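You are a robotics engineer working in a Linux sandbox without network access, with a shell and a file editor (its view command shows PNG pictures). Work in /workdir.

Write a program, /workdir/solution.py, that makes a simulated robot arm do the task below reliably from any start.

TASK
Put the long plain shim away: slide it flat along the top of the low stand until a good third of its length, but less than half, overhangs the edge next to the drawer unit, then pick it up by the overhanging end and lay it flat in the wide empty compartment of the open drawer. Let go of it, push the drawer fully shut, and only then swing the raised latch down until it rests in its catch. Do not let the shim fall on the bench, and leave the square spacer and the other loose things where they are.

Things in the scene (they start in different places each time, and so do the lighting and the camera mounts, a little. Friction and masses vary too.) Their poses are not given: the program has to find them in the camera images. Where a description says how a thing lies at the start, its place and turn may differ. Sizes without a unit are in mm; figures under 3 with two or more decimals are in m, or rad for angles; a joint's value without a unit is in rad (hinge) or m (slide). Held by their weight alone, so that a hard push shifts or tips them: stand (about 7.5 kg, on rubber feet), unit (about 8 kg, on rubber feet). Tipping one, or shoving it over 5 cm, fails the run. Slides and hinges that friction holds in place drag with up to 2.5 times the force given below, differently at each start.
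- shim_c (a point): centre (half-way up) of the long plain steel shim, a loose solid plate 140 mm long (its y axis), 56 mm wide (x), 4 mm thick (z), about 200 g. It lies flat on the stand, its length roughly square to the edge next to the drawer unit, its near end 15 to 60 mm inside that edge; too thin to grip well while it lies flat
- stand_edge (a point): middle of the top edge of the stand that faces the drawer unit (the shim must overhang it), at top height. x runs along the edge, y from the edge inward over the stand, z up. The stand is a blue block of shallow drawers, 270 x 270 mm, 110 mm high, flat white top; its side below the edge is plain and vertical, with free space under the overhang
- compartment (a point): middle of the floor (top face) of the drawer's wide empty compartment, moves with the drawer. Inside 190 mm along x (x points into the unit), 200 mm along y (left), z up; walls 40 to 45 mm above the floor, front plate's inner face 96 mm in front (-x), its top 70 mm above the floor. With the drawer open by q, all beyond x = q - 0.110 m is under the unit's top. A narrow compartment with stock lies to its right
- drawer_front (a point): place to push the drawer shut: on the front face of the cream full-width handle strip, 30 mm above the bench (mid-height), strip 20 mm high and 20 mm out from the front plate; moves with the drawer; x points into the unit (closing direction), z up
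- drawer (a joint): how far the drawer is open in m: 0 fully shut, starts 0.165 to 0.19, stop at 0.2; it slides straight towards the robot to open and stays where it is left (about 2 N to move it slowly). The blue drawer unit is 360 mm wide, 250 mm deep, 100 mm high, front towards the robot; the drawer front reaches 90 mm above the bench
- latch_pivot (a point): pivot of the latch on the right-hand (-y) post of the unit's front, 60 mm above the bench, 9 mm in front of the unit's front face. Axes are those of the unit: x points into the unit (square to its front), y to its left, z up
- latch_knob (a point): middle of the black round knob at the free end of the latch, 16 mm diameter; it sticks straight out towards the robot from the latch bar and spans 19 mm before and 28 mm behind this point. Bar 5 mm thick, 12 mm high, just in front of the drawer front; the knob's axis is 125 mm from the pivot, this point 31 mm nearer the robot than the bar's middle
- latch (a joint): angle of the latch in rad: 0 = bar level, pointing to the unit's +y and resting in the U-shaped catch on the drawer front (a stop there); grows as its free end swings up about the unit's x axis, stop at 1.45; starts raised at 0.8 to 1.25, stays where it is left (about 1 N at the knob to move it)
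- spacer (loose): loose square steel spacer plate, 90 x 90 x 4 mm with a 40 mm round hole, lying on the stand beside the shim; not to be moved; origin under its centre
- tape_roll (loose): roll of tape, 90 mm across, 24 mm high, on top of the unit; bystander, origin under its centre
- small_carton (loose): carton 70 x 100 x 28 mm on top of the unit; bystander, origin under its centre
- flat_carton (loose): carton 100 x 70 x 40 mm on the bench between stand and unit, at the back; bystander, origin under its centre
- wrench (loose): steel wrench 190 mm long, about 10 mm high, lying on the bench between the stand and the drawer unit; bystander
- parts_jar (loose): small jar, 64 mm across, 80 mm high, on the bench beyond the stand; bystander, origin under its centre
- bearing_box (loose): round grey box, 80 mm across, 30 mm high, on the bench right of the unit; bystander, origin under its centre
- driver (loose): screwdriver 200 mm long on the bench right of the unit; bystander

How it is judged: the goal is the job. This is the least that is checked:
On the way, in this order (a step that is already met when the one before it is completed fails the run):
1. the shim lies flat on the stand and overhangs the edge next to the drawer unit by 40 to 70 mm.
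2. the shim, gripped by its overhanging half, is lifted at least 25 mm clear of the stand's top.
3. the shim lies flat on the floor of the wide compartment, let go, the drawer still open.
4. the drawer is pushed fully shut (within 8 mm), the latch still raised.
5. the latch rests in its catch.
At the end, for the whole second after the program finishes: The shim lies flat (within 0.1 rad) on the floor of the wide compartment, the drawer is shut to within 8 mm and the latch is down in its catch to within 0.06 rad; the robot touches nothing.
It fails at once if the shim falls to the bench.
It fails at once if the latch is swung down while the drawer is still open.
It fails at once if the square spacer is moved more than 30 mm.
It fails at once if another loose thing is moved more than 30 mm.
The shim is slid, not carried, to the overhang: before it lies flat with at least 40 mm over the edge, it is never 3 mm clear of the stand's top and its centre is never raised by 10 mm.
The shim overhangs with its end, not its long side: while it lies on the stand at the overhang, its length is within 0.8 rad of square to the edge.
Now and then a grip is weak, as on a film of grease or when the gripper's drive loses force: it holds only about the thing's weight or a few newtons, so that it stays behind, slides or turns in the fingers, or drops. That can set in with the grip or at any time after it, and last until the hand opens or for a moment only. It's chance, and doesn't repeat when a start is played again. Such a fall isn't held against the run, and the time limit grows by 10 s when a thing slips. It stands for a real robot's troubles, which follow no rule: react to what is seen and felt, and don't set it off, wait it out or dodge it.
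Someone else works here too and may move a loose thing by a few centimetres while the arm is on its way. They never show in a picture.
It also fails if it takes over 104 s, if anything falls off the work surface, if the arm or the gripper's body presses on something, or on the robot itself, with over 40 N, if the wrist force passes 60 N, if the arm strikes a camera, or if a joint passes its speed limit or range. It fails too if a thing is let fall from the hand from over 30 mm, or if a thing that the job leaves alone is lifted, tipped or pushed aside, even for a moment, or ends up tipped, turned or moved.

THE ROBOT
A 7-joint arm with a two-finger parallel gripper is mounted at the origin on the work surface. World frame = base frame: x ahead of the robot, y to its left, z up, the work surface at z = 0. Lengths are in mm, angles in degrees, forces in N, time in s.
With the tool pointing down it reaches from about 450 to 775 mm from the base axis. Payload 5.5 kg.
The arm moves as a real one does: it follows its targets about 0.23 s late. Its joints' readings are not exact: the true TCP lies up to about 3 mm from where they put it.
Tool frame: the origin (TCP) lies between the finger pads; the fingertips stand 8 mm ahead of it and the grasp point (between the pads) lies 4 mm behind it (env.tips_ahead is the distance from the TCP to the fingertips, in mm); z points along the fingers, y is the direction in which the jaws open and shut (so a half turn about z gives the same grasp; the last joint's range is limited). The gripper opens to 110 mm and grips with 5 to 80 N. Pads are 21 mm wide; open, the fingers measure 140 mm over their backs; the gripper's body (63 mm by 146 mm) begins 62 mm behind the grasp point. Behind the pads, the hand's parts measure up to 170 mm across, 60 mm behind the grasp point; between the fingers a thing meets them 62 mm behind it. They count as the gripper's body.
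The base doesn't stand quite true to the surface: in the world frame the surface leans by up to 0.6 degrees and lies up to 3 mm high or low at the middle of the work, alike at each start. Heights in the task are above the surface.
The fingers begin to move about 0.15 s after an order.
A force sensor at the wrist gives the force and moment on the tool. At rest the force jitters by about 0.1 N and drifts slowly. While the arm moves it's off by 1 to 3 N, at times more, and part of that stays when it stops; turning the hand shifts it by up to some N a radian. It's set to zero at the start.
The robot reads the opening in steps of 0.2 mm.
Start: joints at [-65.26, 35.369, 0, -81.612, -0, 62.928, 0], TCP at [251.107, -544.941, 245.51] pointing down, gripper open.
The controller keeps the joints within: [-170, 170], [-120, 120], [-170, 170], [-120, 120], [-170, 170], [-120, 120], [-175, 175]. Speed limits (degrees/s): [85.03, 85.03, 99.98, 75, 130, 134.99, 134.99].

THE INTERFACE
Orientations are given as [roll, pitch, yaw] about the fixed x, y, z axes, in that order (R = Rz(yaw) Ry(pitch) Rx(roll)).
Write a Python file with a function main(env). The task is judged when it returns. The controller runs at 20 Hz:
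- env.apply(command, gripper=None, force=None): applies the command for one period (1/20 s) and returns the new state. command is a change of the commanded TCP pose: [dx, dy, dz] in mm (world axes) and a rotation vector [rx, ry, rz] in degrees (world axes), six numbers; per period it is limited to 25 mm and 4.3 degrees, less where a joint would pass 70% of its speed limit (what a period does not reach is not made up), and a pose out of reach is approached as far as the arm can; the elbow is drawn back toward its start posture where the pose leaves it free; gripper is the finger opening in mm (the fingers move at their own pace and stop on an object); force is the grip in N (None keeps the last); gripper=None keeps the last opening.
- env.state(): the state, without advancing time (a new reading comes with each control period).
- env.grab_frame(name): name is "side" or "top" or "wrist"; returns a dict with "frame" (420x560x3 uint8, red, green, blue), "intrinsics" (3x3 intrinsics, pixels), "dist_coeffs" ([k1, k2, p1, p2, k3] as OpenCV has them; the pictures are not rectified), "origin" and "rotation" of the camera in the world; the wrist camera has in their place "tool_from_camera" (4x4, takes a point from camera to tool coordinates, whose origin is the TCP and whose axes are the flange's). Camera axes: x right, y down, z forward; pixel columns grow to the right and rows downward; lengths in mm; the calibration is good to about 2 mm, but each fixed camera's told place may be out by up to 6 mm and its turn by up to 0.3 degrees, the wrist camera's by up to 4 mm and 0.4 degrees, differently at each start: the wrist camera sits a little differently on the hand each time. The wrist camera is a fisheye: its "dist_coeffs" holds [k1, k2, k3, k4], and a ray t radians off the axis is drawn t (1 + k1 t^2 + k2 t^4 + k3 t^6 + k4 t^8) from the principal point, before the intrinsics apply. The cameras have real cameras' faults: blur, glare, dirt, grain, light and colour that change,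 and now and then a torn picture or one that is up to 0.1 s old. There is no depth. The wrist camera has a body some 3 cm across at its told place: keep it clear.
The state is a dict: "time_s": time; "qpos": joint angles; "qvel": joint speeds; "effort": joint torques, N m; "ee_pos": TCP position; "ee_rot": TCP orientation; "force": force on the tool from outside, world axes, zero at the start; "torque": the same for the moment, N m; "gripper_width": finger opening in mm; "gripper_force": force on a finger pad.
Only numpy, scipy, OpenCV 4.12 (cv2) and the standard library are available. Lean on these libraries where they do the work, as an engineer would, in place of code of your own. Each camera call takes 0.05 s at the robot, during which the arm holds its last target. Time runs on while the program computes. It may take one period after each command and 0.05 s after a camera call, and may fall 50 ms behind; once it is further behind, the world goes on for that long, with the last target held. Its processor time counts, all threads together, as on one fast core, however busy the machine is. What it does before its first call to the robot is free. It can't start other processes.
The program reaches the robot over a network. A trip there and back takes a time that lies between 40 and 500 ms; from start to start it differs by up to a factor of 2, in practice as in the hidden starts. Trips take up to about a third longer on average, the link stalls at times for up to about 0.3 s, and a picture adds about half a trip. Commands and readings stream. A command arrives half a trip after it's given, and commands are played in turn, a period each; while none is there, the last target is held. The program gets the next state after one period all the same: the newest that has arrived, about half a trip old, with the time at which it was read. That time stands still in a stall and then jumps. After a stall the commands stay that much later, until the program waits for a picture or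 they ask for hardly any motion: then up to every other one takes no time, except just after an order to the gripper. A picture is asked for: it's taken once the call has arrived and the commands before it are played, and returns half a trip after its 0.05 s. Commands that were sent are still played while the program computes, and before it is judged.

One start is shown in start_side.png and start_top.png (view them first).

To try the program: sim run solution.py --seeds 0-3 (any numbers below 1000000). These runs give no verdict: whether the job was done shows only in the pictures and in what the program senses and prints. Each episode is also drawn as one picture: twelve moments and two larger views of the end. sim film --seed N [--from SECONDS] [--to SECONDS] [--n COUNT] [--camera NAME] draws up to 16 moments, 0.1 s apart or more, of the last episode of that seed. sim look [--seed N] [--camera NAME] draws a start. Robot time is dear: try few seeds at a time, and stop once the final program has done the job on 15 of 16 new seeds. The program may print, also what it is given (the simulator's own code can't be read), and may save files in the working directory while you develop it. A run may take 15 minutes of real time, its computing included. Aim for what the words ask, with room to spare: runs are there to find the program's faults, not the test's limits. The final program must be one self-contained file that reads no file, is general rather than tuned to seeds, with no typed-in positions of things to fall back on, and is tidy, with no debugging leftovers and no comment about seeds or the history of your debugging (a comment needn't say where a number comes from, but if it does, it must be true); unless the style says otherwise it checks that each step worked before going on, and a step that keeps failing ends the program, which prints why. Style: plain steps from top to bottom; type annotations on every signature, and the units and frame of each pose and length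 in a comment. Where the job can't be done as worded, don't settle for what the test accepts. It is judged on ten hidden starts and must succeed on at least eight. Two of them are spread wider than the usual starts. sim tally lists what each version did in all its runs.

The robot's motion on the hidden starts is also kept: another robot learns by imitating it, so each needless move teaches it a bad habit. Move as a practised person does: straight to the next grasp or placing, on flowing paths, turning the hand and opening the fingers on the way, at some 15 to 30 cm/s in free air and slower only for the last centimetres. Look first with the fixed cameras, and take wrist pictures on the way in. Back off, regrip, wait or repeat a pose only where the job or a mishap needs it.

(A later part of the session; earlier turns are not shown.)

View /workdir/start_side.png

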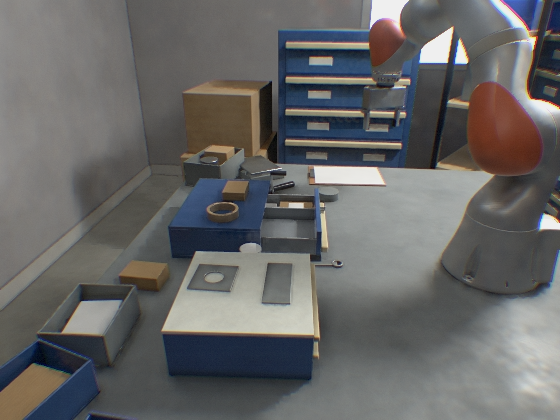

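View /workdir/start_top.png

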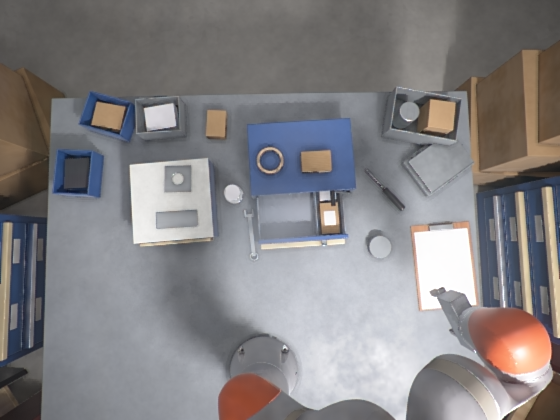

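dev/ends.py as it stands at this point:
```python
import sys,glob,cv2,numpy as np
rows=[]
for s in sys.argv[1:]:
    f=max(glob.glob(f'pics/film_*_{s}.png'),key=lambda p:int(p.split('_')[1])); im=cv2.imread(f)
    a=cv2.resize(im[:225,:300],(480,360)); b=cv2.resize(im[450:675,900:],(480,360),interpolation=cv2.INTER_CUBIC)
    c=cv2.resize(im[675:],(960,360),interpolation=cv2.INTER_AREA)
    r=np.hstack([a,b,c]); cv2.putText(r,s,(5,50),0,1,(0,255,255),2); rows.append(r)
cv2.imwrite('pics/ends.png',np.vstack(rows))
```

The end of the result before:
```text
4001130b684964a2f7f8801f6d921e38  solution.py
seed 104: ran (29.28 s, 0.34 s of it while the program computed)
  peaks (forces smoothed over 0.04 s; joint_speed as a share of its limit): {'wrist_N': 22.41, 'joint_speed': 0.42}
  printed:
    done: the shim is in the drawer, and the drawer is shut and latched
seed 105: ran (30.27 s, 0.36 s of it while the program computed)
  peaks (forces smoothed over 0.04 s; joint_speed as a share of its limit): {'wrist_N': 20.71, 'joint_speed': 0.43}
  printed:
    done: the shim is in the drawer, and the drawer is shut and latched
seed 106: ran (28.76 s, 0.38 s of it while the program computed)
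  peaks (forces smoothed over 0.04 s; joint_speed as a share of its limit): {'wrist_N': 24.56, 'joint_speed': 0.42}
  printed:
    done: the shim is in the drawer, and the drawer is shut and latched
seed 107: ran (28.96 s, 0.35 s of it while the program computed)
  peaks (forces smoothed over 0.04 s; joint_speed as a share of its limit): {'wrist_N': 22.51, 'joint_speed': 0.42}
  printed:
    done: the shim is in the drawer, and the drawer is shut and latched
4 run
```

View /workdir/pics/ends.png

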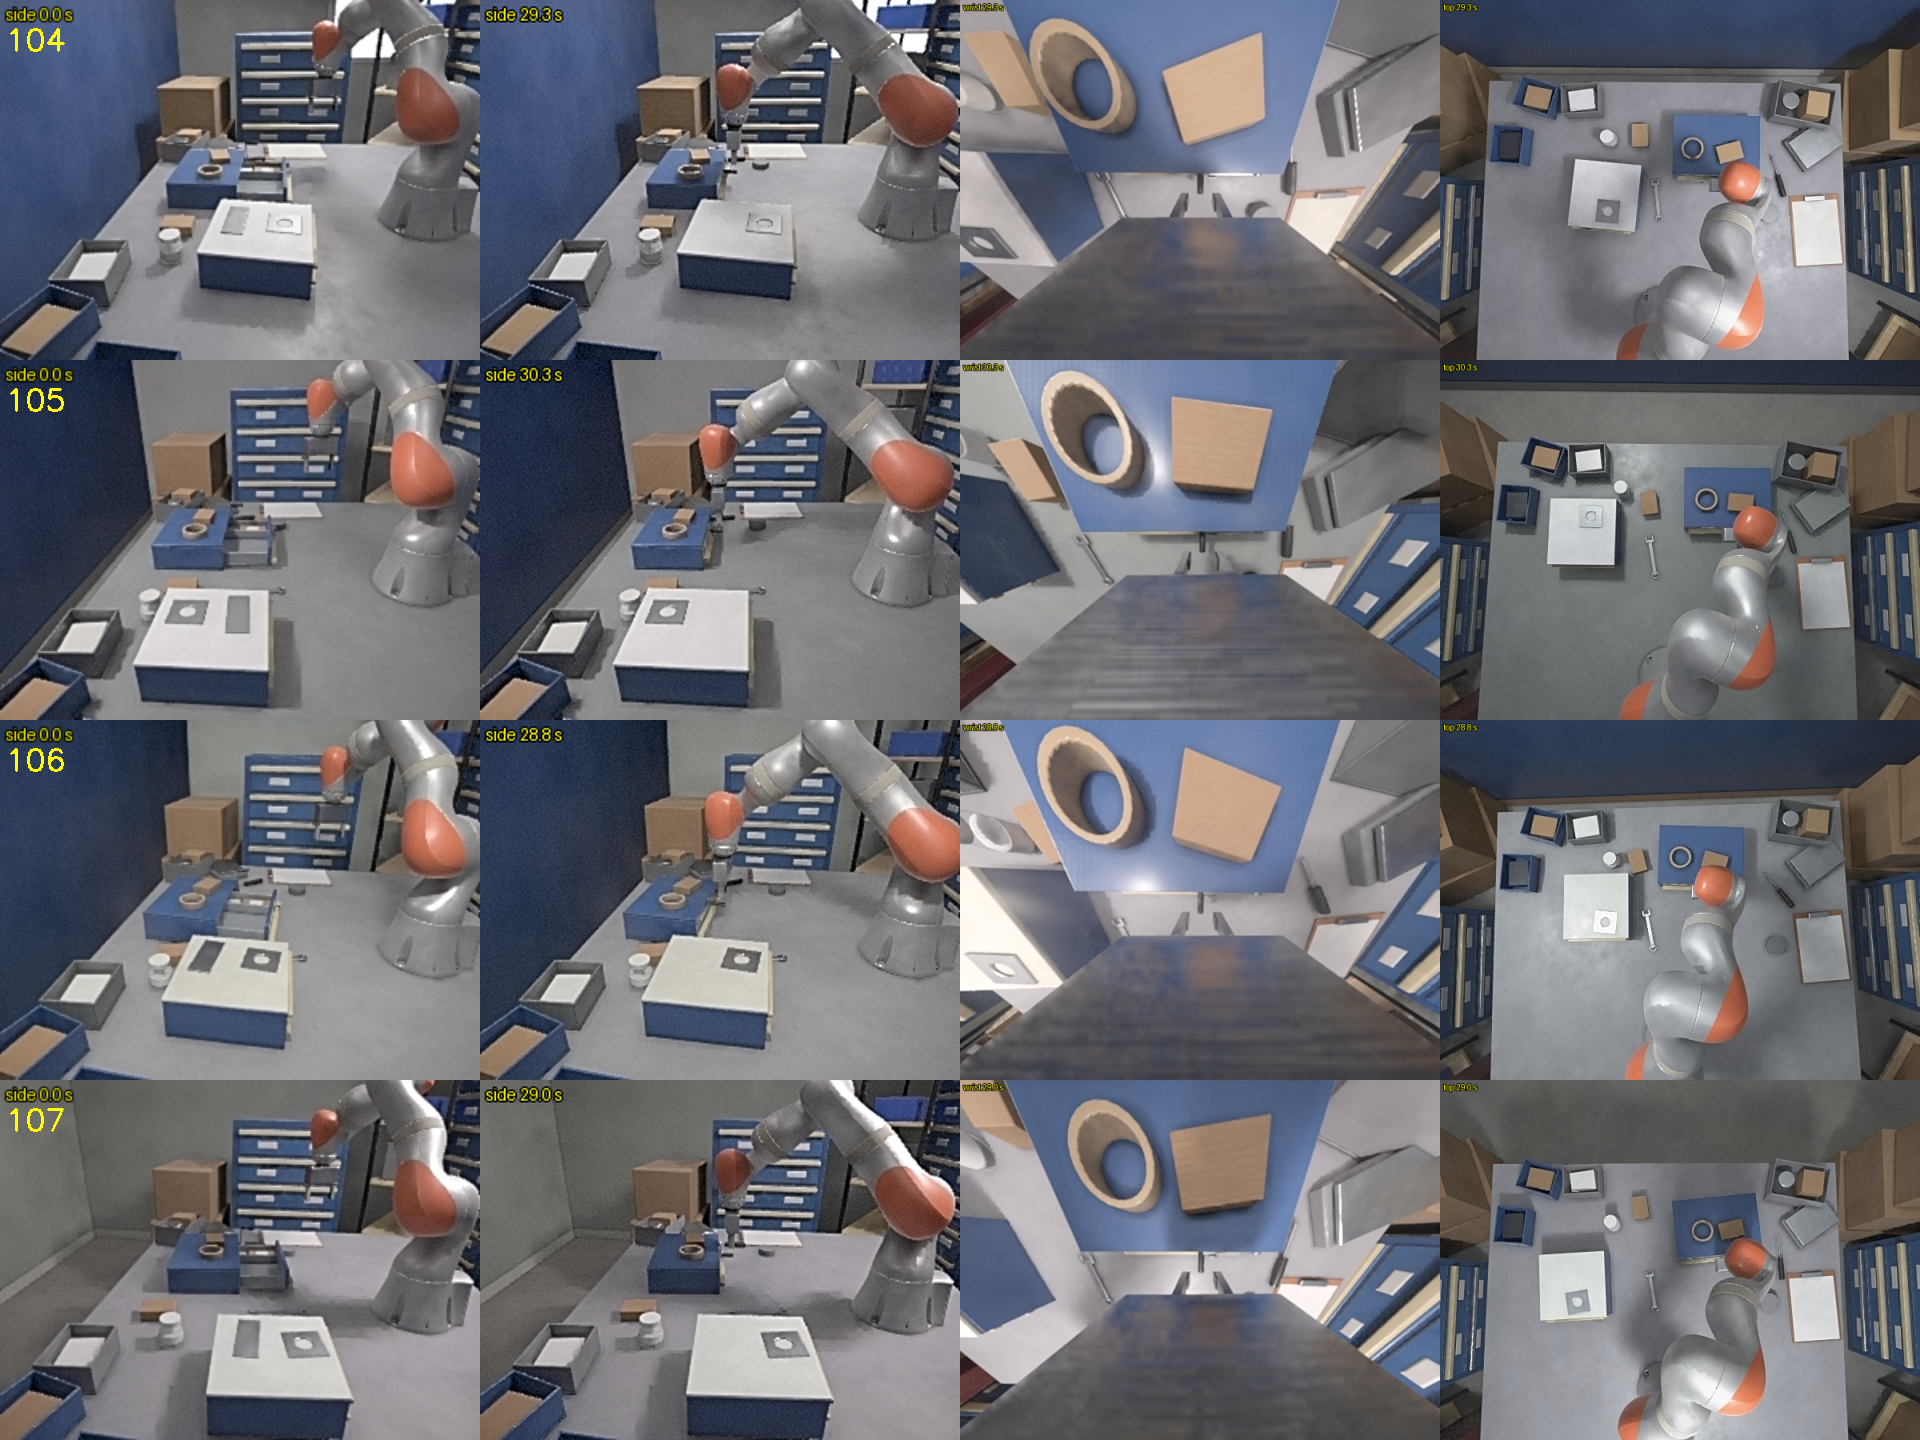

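```bash
cd /workdir && sim run solution.py --seeds 108-111 | grep -v drawn; python3 dev/ends.py 108 109 110 111
```

View /workdir/pics/ends.png

```text
seed 108: ran (29.27 s, 0.35 s of it while the program computed)
  peaks (forces smoothed over 0.04 s; joint_speed as a share of its limit): {'wrist_N': 23.38, 'joint_speed': 0.42}
  printed:
    done: the shim is in the drawer, and the drawer is shut and latched
seed 109: ran (30.21 s, 0.36 s of it while the program computed)
  peaks (forces smoothed over 0.04 s; joint_speed as a share of its limit): {'wrist_N': 20.13, 'joint_speed': 0.41}
  printed:
    done: the shim is in the drawer, and the drawer is shut and latched
seed 110: ran (29.33 s, 0.35 s of it while the program computed)
  peaks (forces smoothed over 0.04 s; joint_speed as a share of its limit): {'wrist_N': 23.17, 'joint_speed': 0.41}
  printed:
    done: the shim is in the drawer, and the drawer is shut and latched
seed 111: ran (29.0 s, 0.38 s of it while the program computed)
  peaks (forces smoothed over 0.04 s; joint_speed as a share of its limit): {'wrist_N': 22.28, 'joint_speed': 0.42}
  printed:
    done: the shim is in the drawer, and the drawer is shut and latched
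4 run
```

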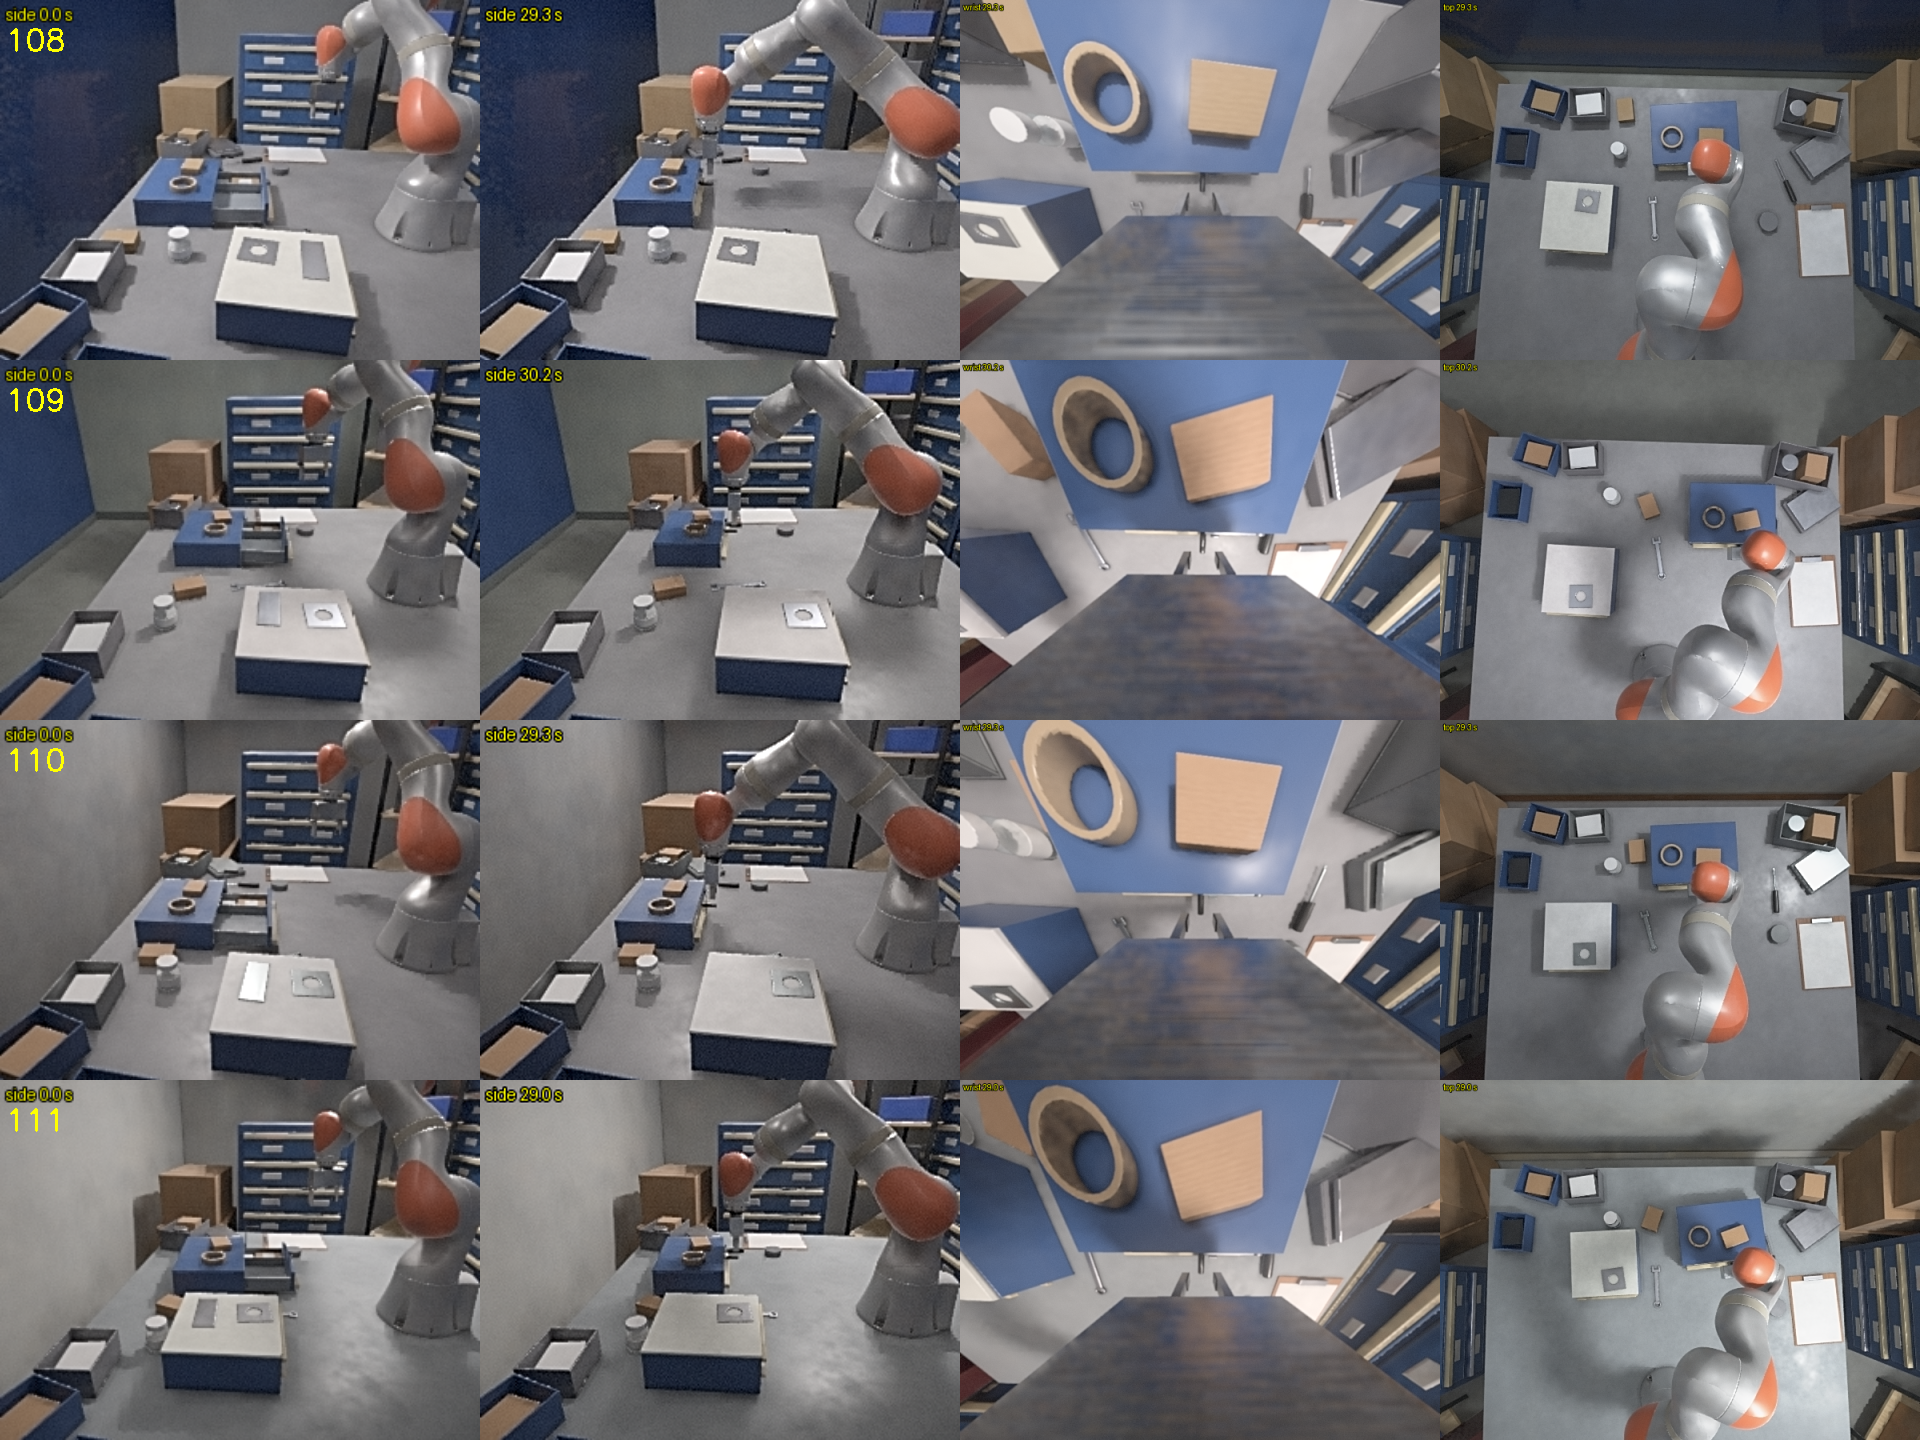

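```bash
cd /workdir && sim run solution.py --seeds 112-115 | grep -v drawn; python3 dev/ends.py 112 113 114 115
```

View /workdir/pics/ends.png

```text
seed 112: ran (28.33 s, 0.37 s of it while the program computed)
  peaks (forces smoothed over 0.04 s; joint_speed as a share of its limit): {'wrist_N': 19.77, 'joint_speed': 0.42}
  printed:
    done: the shim is in the drawer, and the drawer is shut and latched
seed 113: ran (28.52 s, 0.35 s of it while the program computed)
  peaks (forces smoothed over 0.04 s; joint_speed as a share of its limit): {'wrist_N': 22.89, 'joint_speed': 0.42}
  printed:
    done: the shim is in the drawer, and the drawer is shut and latched
seed 114: ran (28.77 s, 0.34 s of it while the program computed)
  peaks (forces smoothed over 0.04 s; joint_speed as a share of its limit): {'wrist_N': 23.5, 'joint_speed': 0.5}
  printed:
    done: the shim is in the drawer, and the drawer is shut and latched
seed 115: ran (28.92 s, 0.35 s of it while the program computed)
  peaks (forces smoothed over 0.04 s; joint_speed as a share of its limit): {'wrist_N': 25.1, 'joint_speed': 0.41}
  printed:
    done: the shim is in the drawer, and the drawer is shut and latched
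4 run
```

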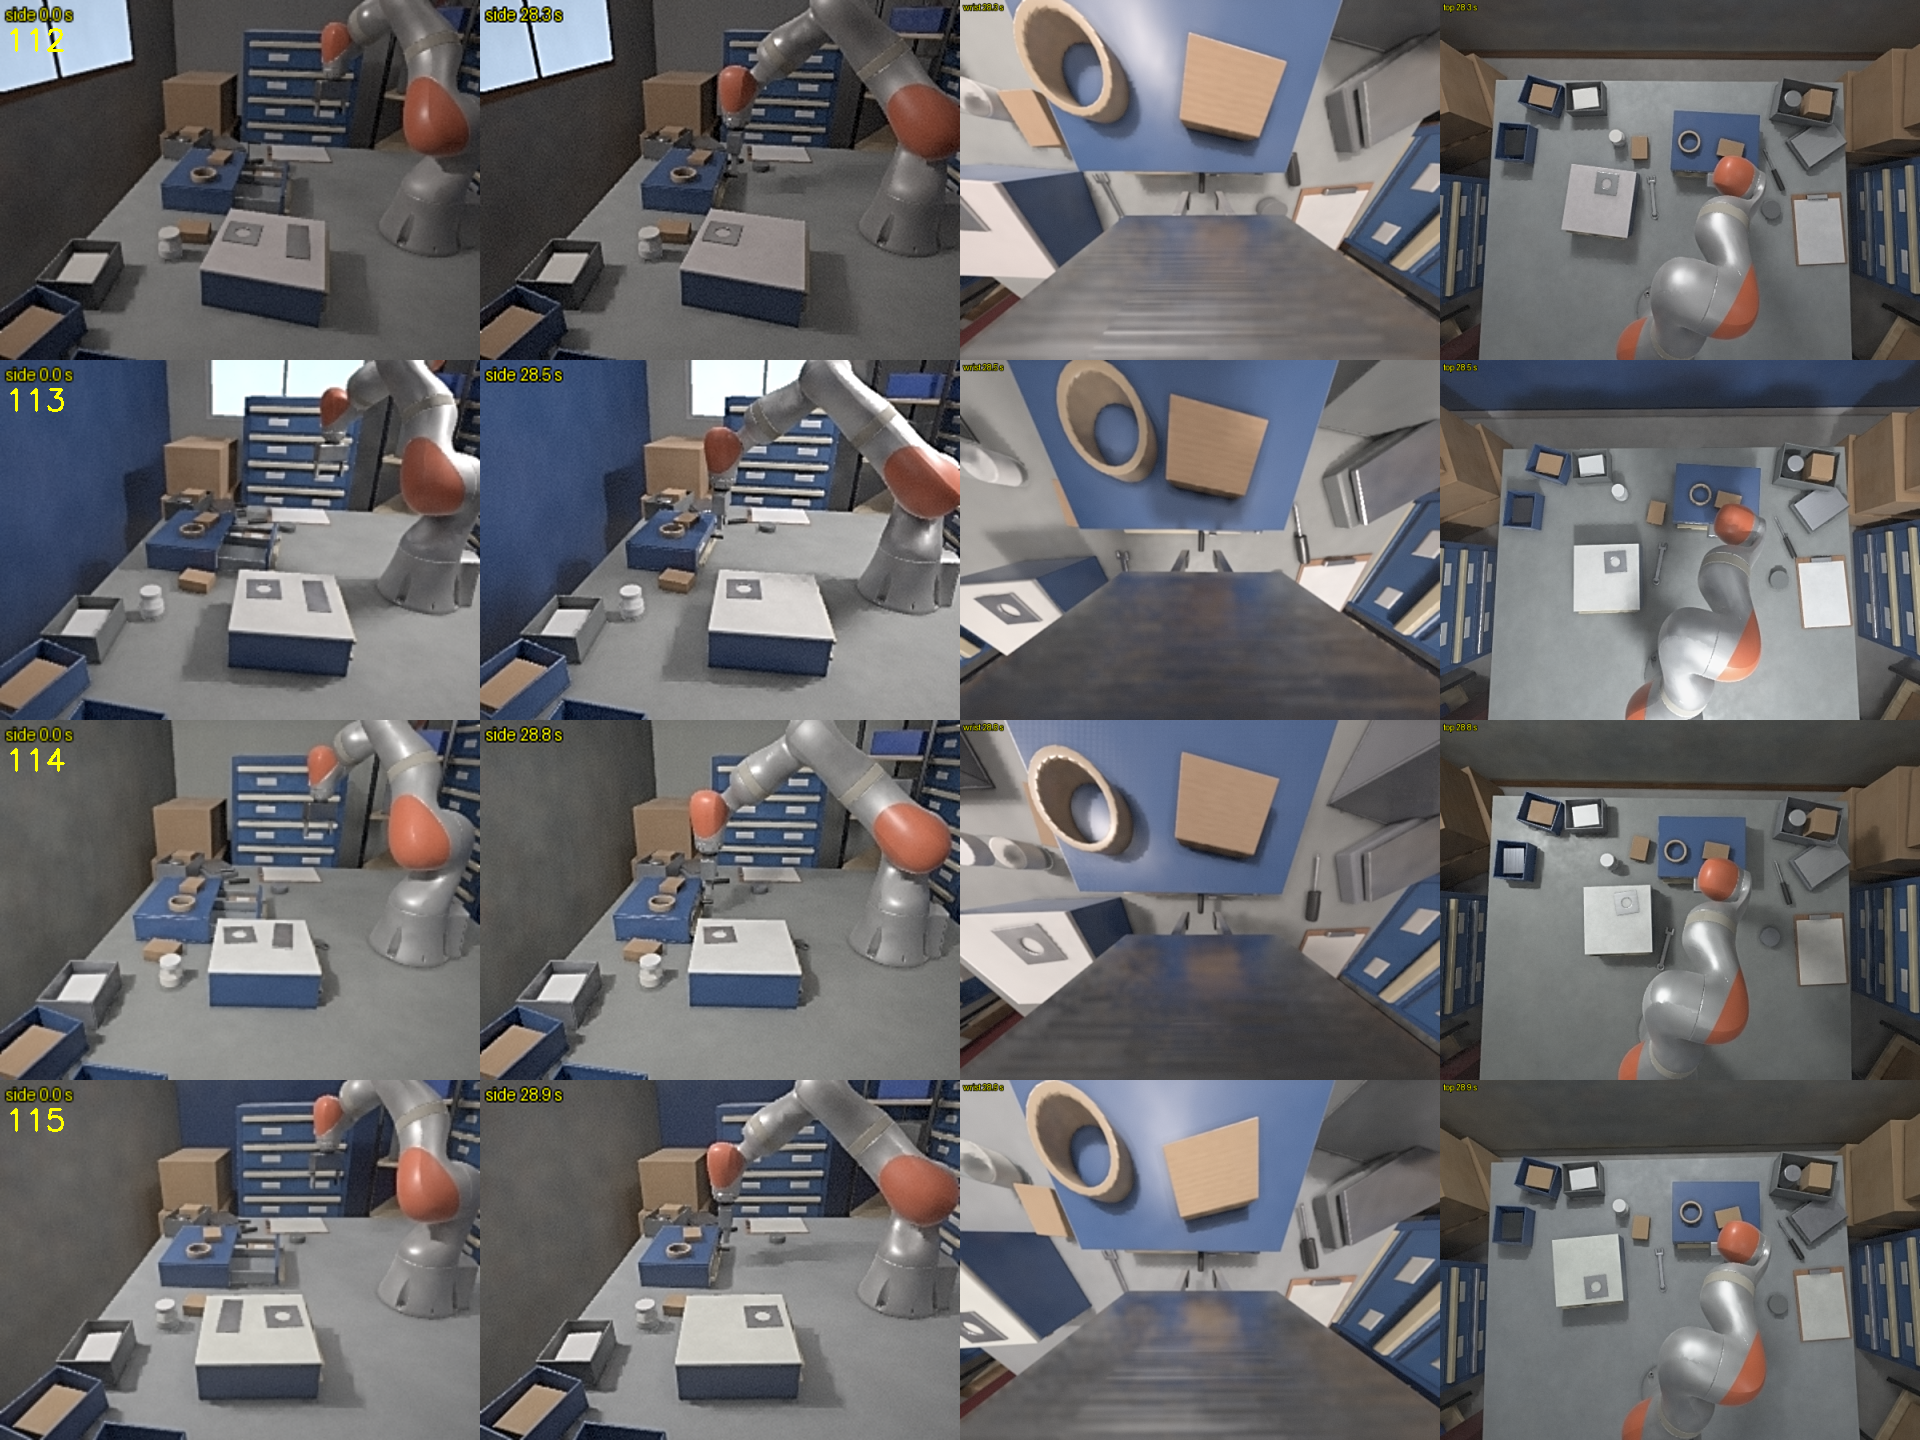

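```bash
cd /workdir && sim run solution.py --seeds 116-119 | grep -v drawn; python3 dev/ends.py 116 117 118 119; sim tally | tail -6; md5sum solution.py
```

View /workdir/pics/ends.png

```text
seed 116: ran (27.91 s, 0.4 s of it while the program computed)
  peaks (forces smoothed over 0.04 s; joint_speed as a share of its limit): {'wrist_N': 22.19, 'joint_speed': 0.48}
  printed:
    done: the shim is in the drawer, and the drawer is shut and latched
seed 117: ran (28.21 s, 0.35 s of it while the program computed)
  peaks (forces smoothed over 0.04 s; joint_speed as a share of its limit): {'wrist_N': 26.94, 'joint_speed': 0.43}
  printed:
    done: the shim is in the drawer, and the drawer is shut and latched
seed 118: ran (30.09 s, 0.35 s of it while the program computed)
  peaks (forces smoothed over 0.04 s; joint_speed as a share of its limit): {'wrist_N': 24.88, 'joint_speed': 0.42}
  printed:
    done: the shim is in the drawer, and the drawer is shut and latched
seed 119: ran (28.57 s, 0.36 s of it while the program computed)
  peaks (forces smoothed over 0.04 s; joint_speed as a share of its limit): {'wrist_N': 21.5, 'joint_speed': 0.53}
  printed:
    done: the shim is in the drawer, and the drawer is shut and latched
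4 run
version 16, dev/run.py: 3 runs, on seeds 0,12,18; peak wrist force 27 N, highest fall 2 mm, largest shift of a thing to be left alone 0 mm
version 17, dev/run.py: 1 runs, on seeds 18; peak wrist force 23 N, highest fall 2 mm, largest shift of a thing to be left alone 0 mm
version 18, dev/run.py: 1 runs, on seeds 16; peak wrist force 22 N, highest fall 2 mm, largest shift of a thing to be left alone 0 mm
version 19, dev/run.py: 1 runs, on seeds 17; peak wrist force 24 N, highest fall 0 mm, largest shift of a thing to be left alone 0 mm
version 20, solution.py: 4 runs, on seeds 100-103; peak wrist force 31 N, highest fall 1 mm, largest shift of a thing to be left alone 0 mm
version 21, solution.py as it stands: 16 runs, on seeds 104-119; peak wrist force 27 N, highest fall 2 mm, largest shift of a thing to be left alone 0 mm
4001130b684964a2f7f8801f6d921e38  solution.py
```

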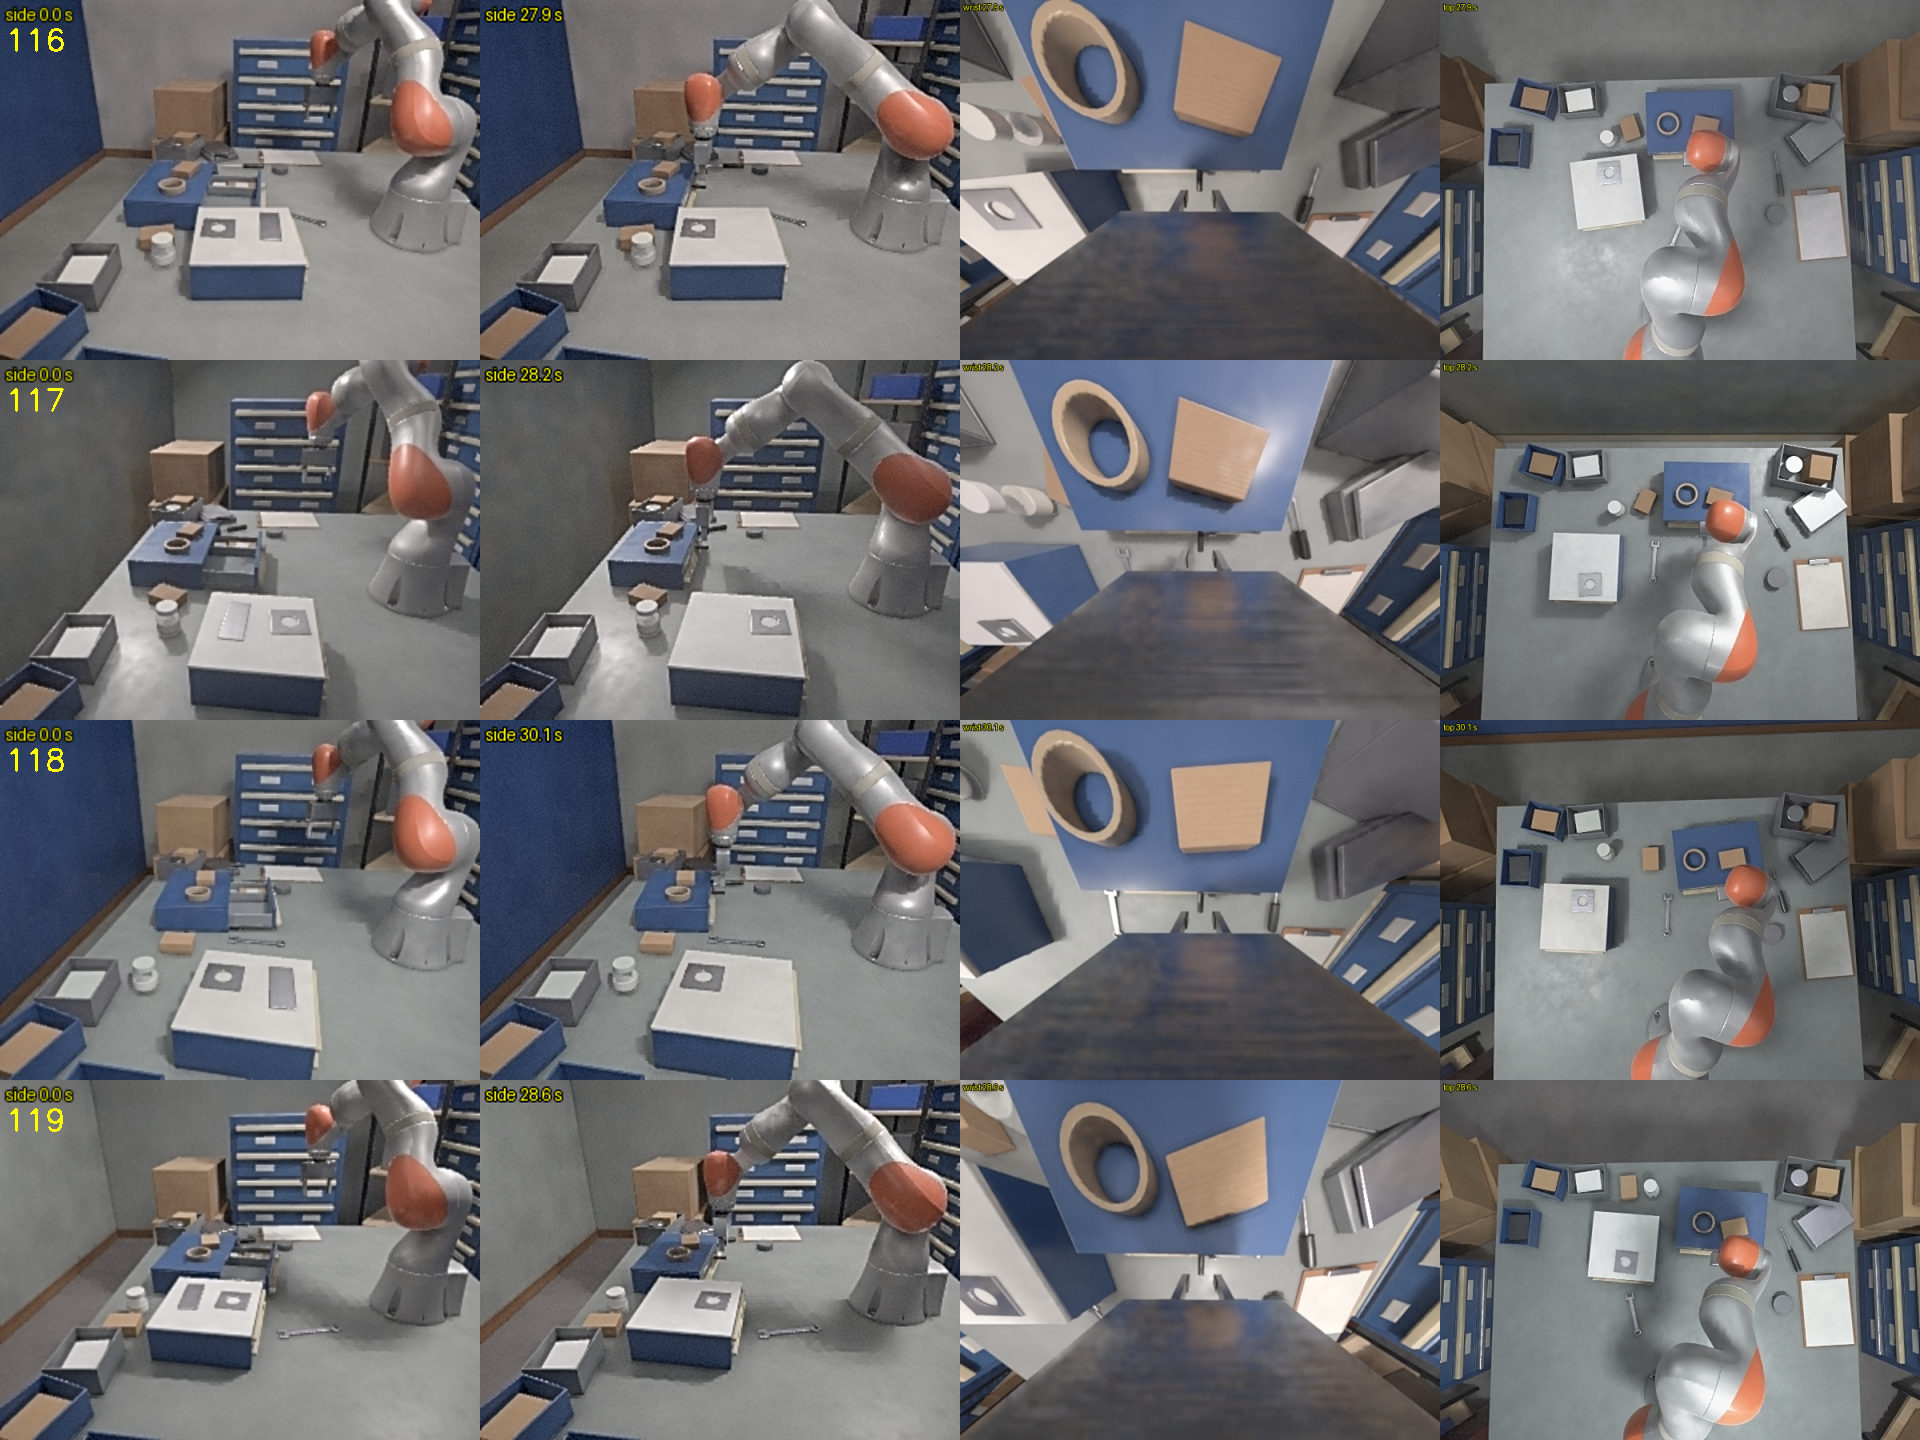

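```bash
cd /workdir && sim film --seed 117 --from 6.5 --to 18.5 --n 12 --camera wrist | tee /tmp/o; cp $(awk '{print $2}' /tmp/o | tail -1) pics/mid.png; grep -n -i -E 'DBG|seed|debug|open\(|pickle|print' solution.py; wc -l solution.py; python3 - <<'EOF'
import ast
t=ast.parse(open('/workdir/solution.py').read())
print([f.name for f in ast.walk(t) if isinstance(f,ast.FunctionDef) and (f.returns is None or any(a.annotation is None and a.arg!='self' for a in f.args.args+f.args.kwonlyargs))])
names=[n.id for n in ast.walk(t) if isinstance(n,ast.Name)]
print('unused',[n for n in set(names) if n.isupper() and names.count(n)==1])
EOF
```

View /workdir/pics/mid.png

```text
picture: /workdir/pics/part_5_117.png
862:            print(f"{what}: {mishap}")
867:    """Do the job, or print why it cannot be finished."""
889:        print("done: the shim is in the drawer, and the drawer is shut and latched")
891:        print(f"stopped: {failure}")
891 solution.py
[]
unused []
```

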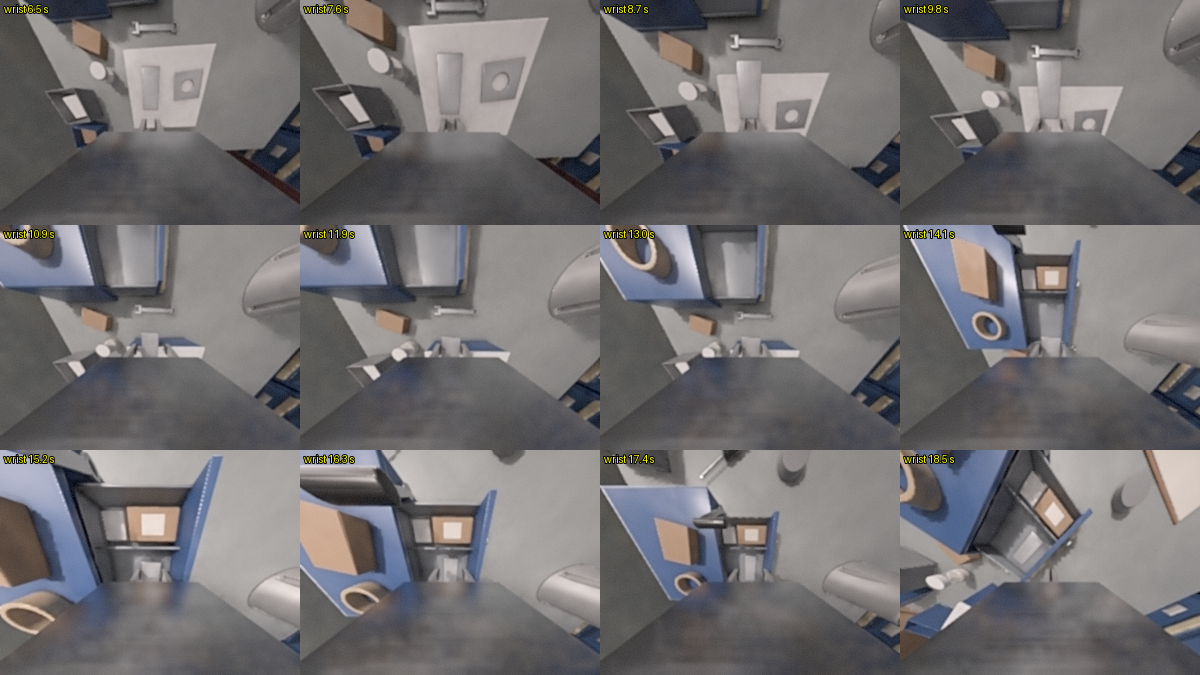

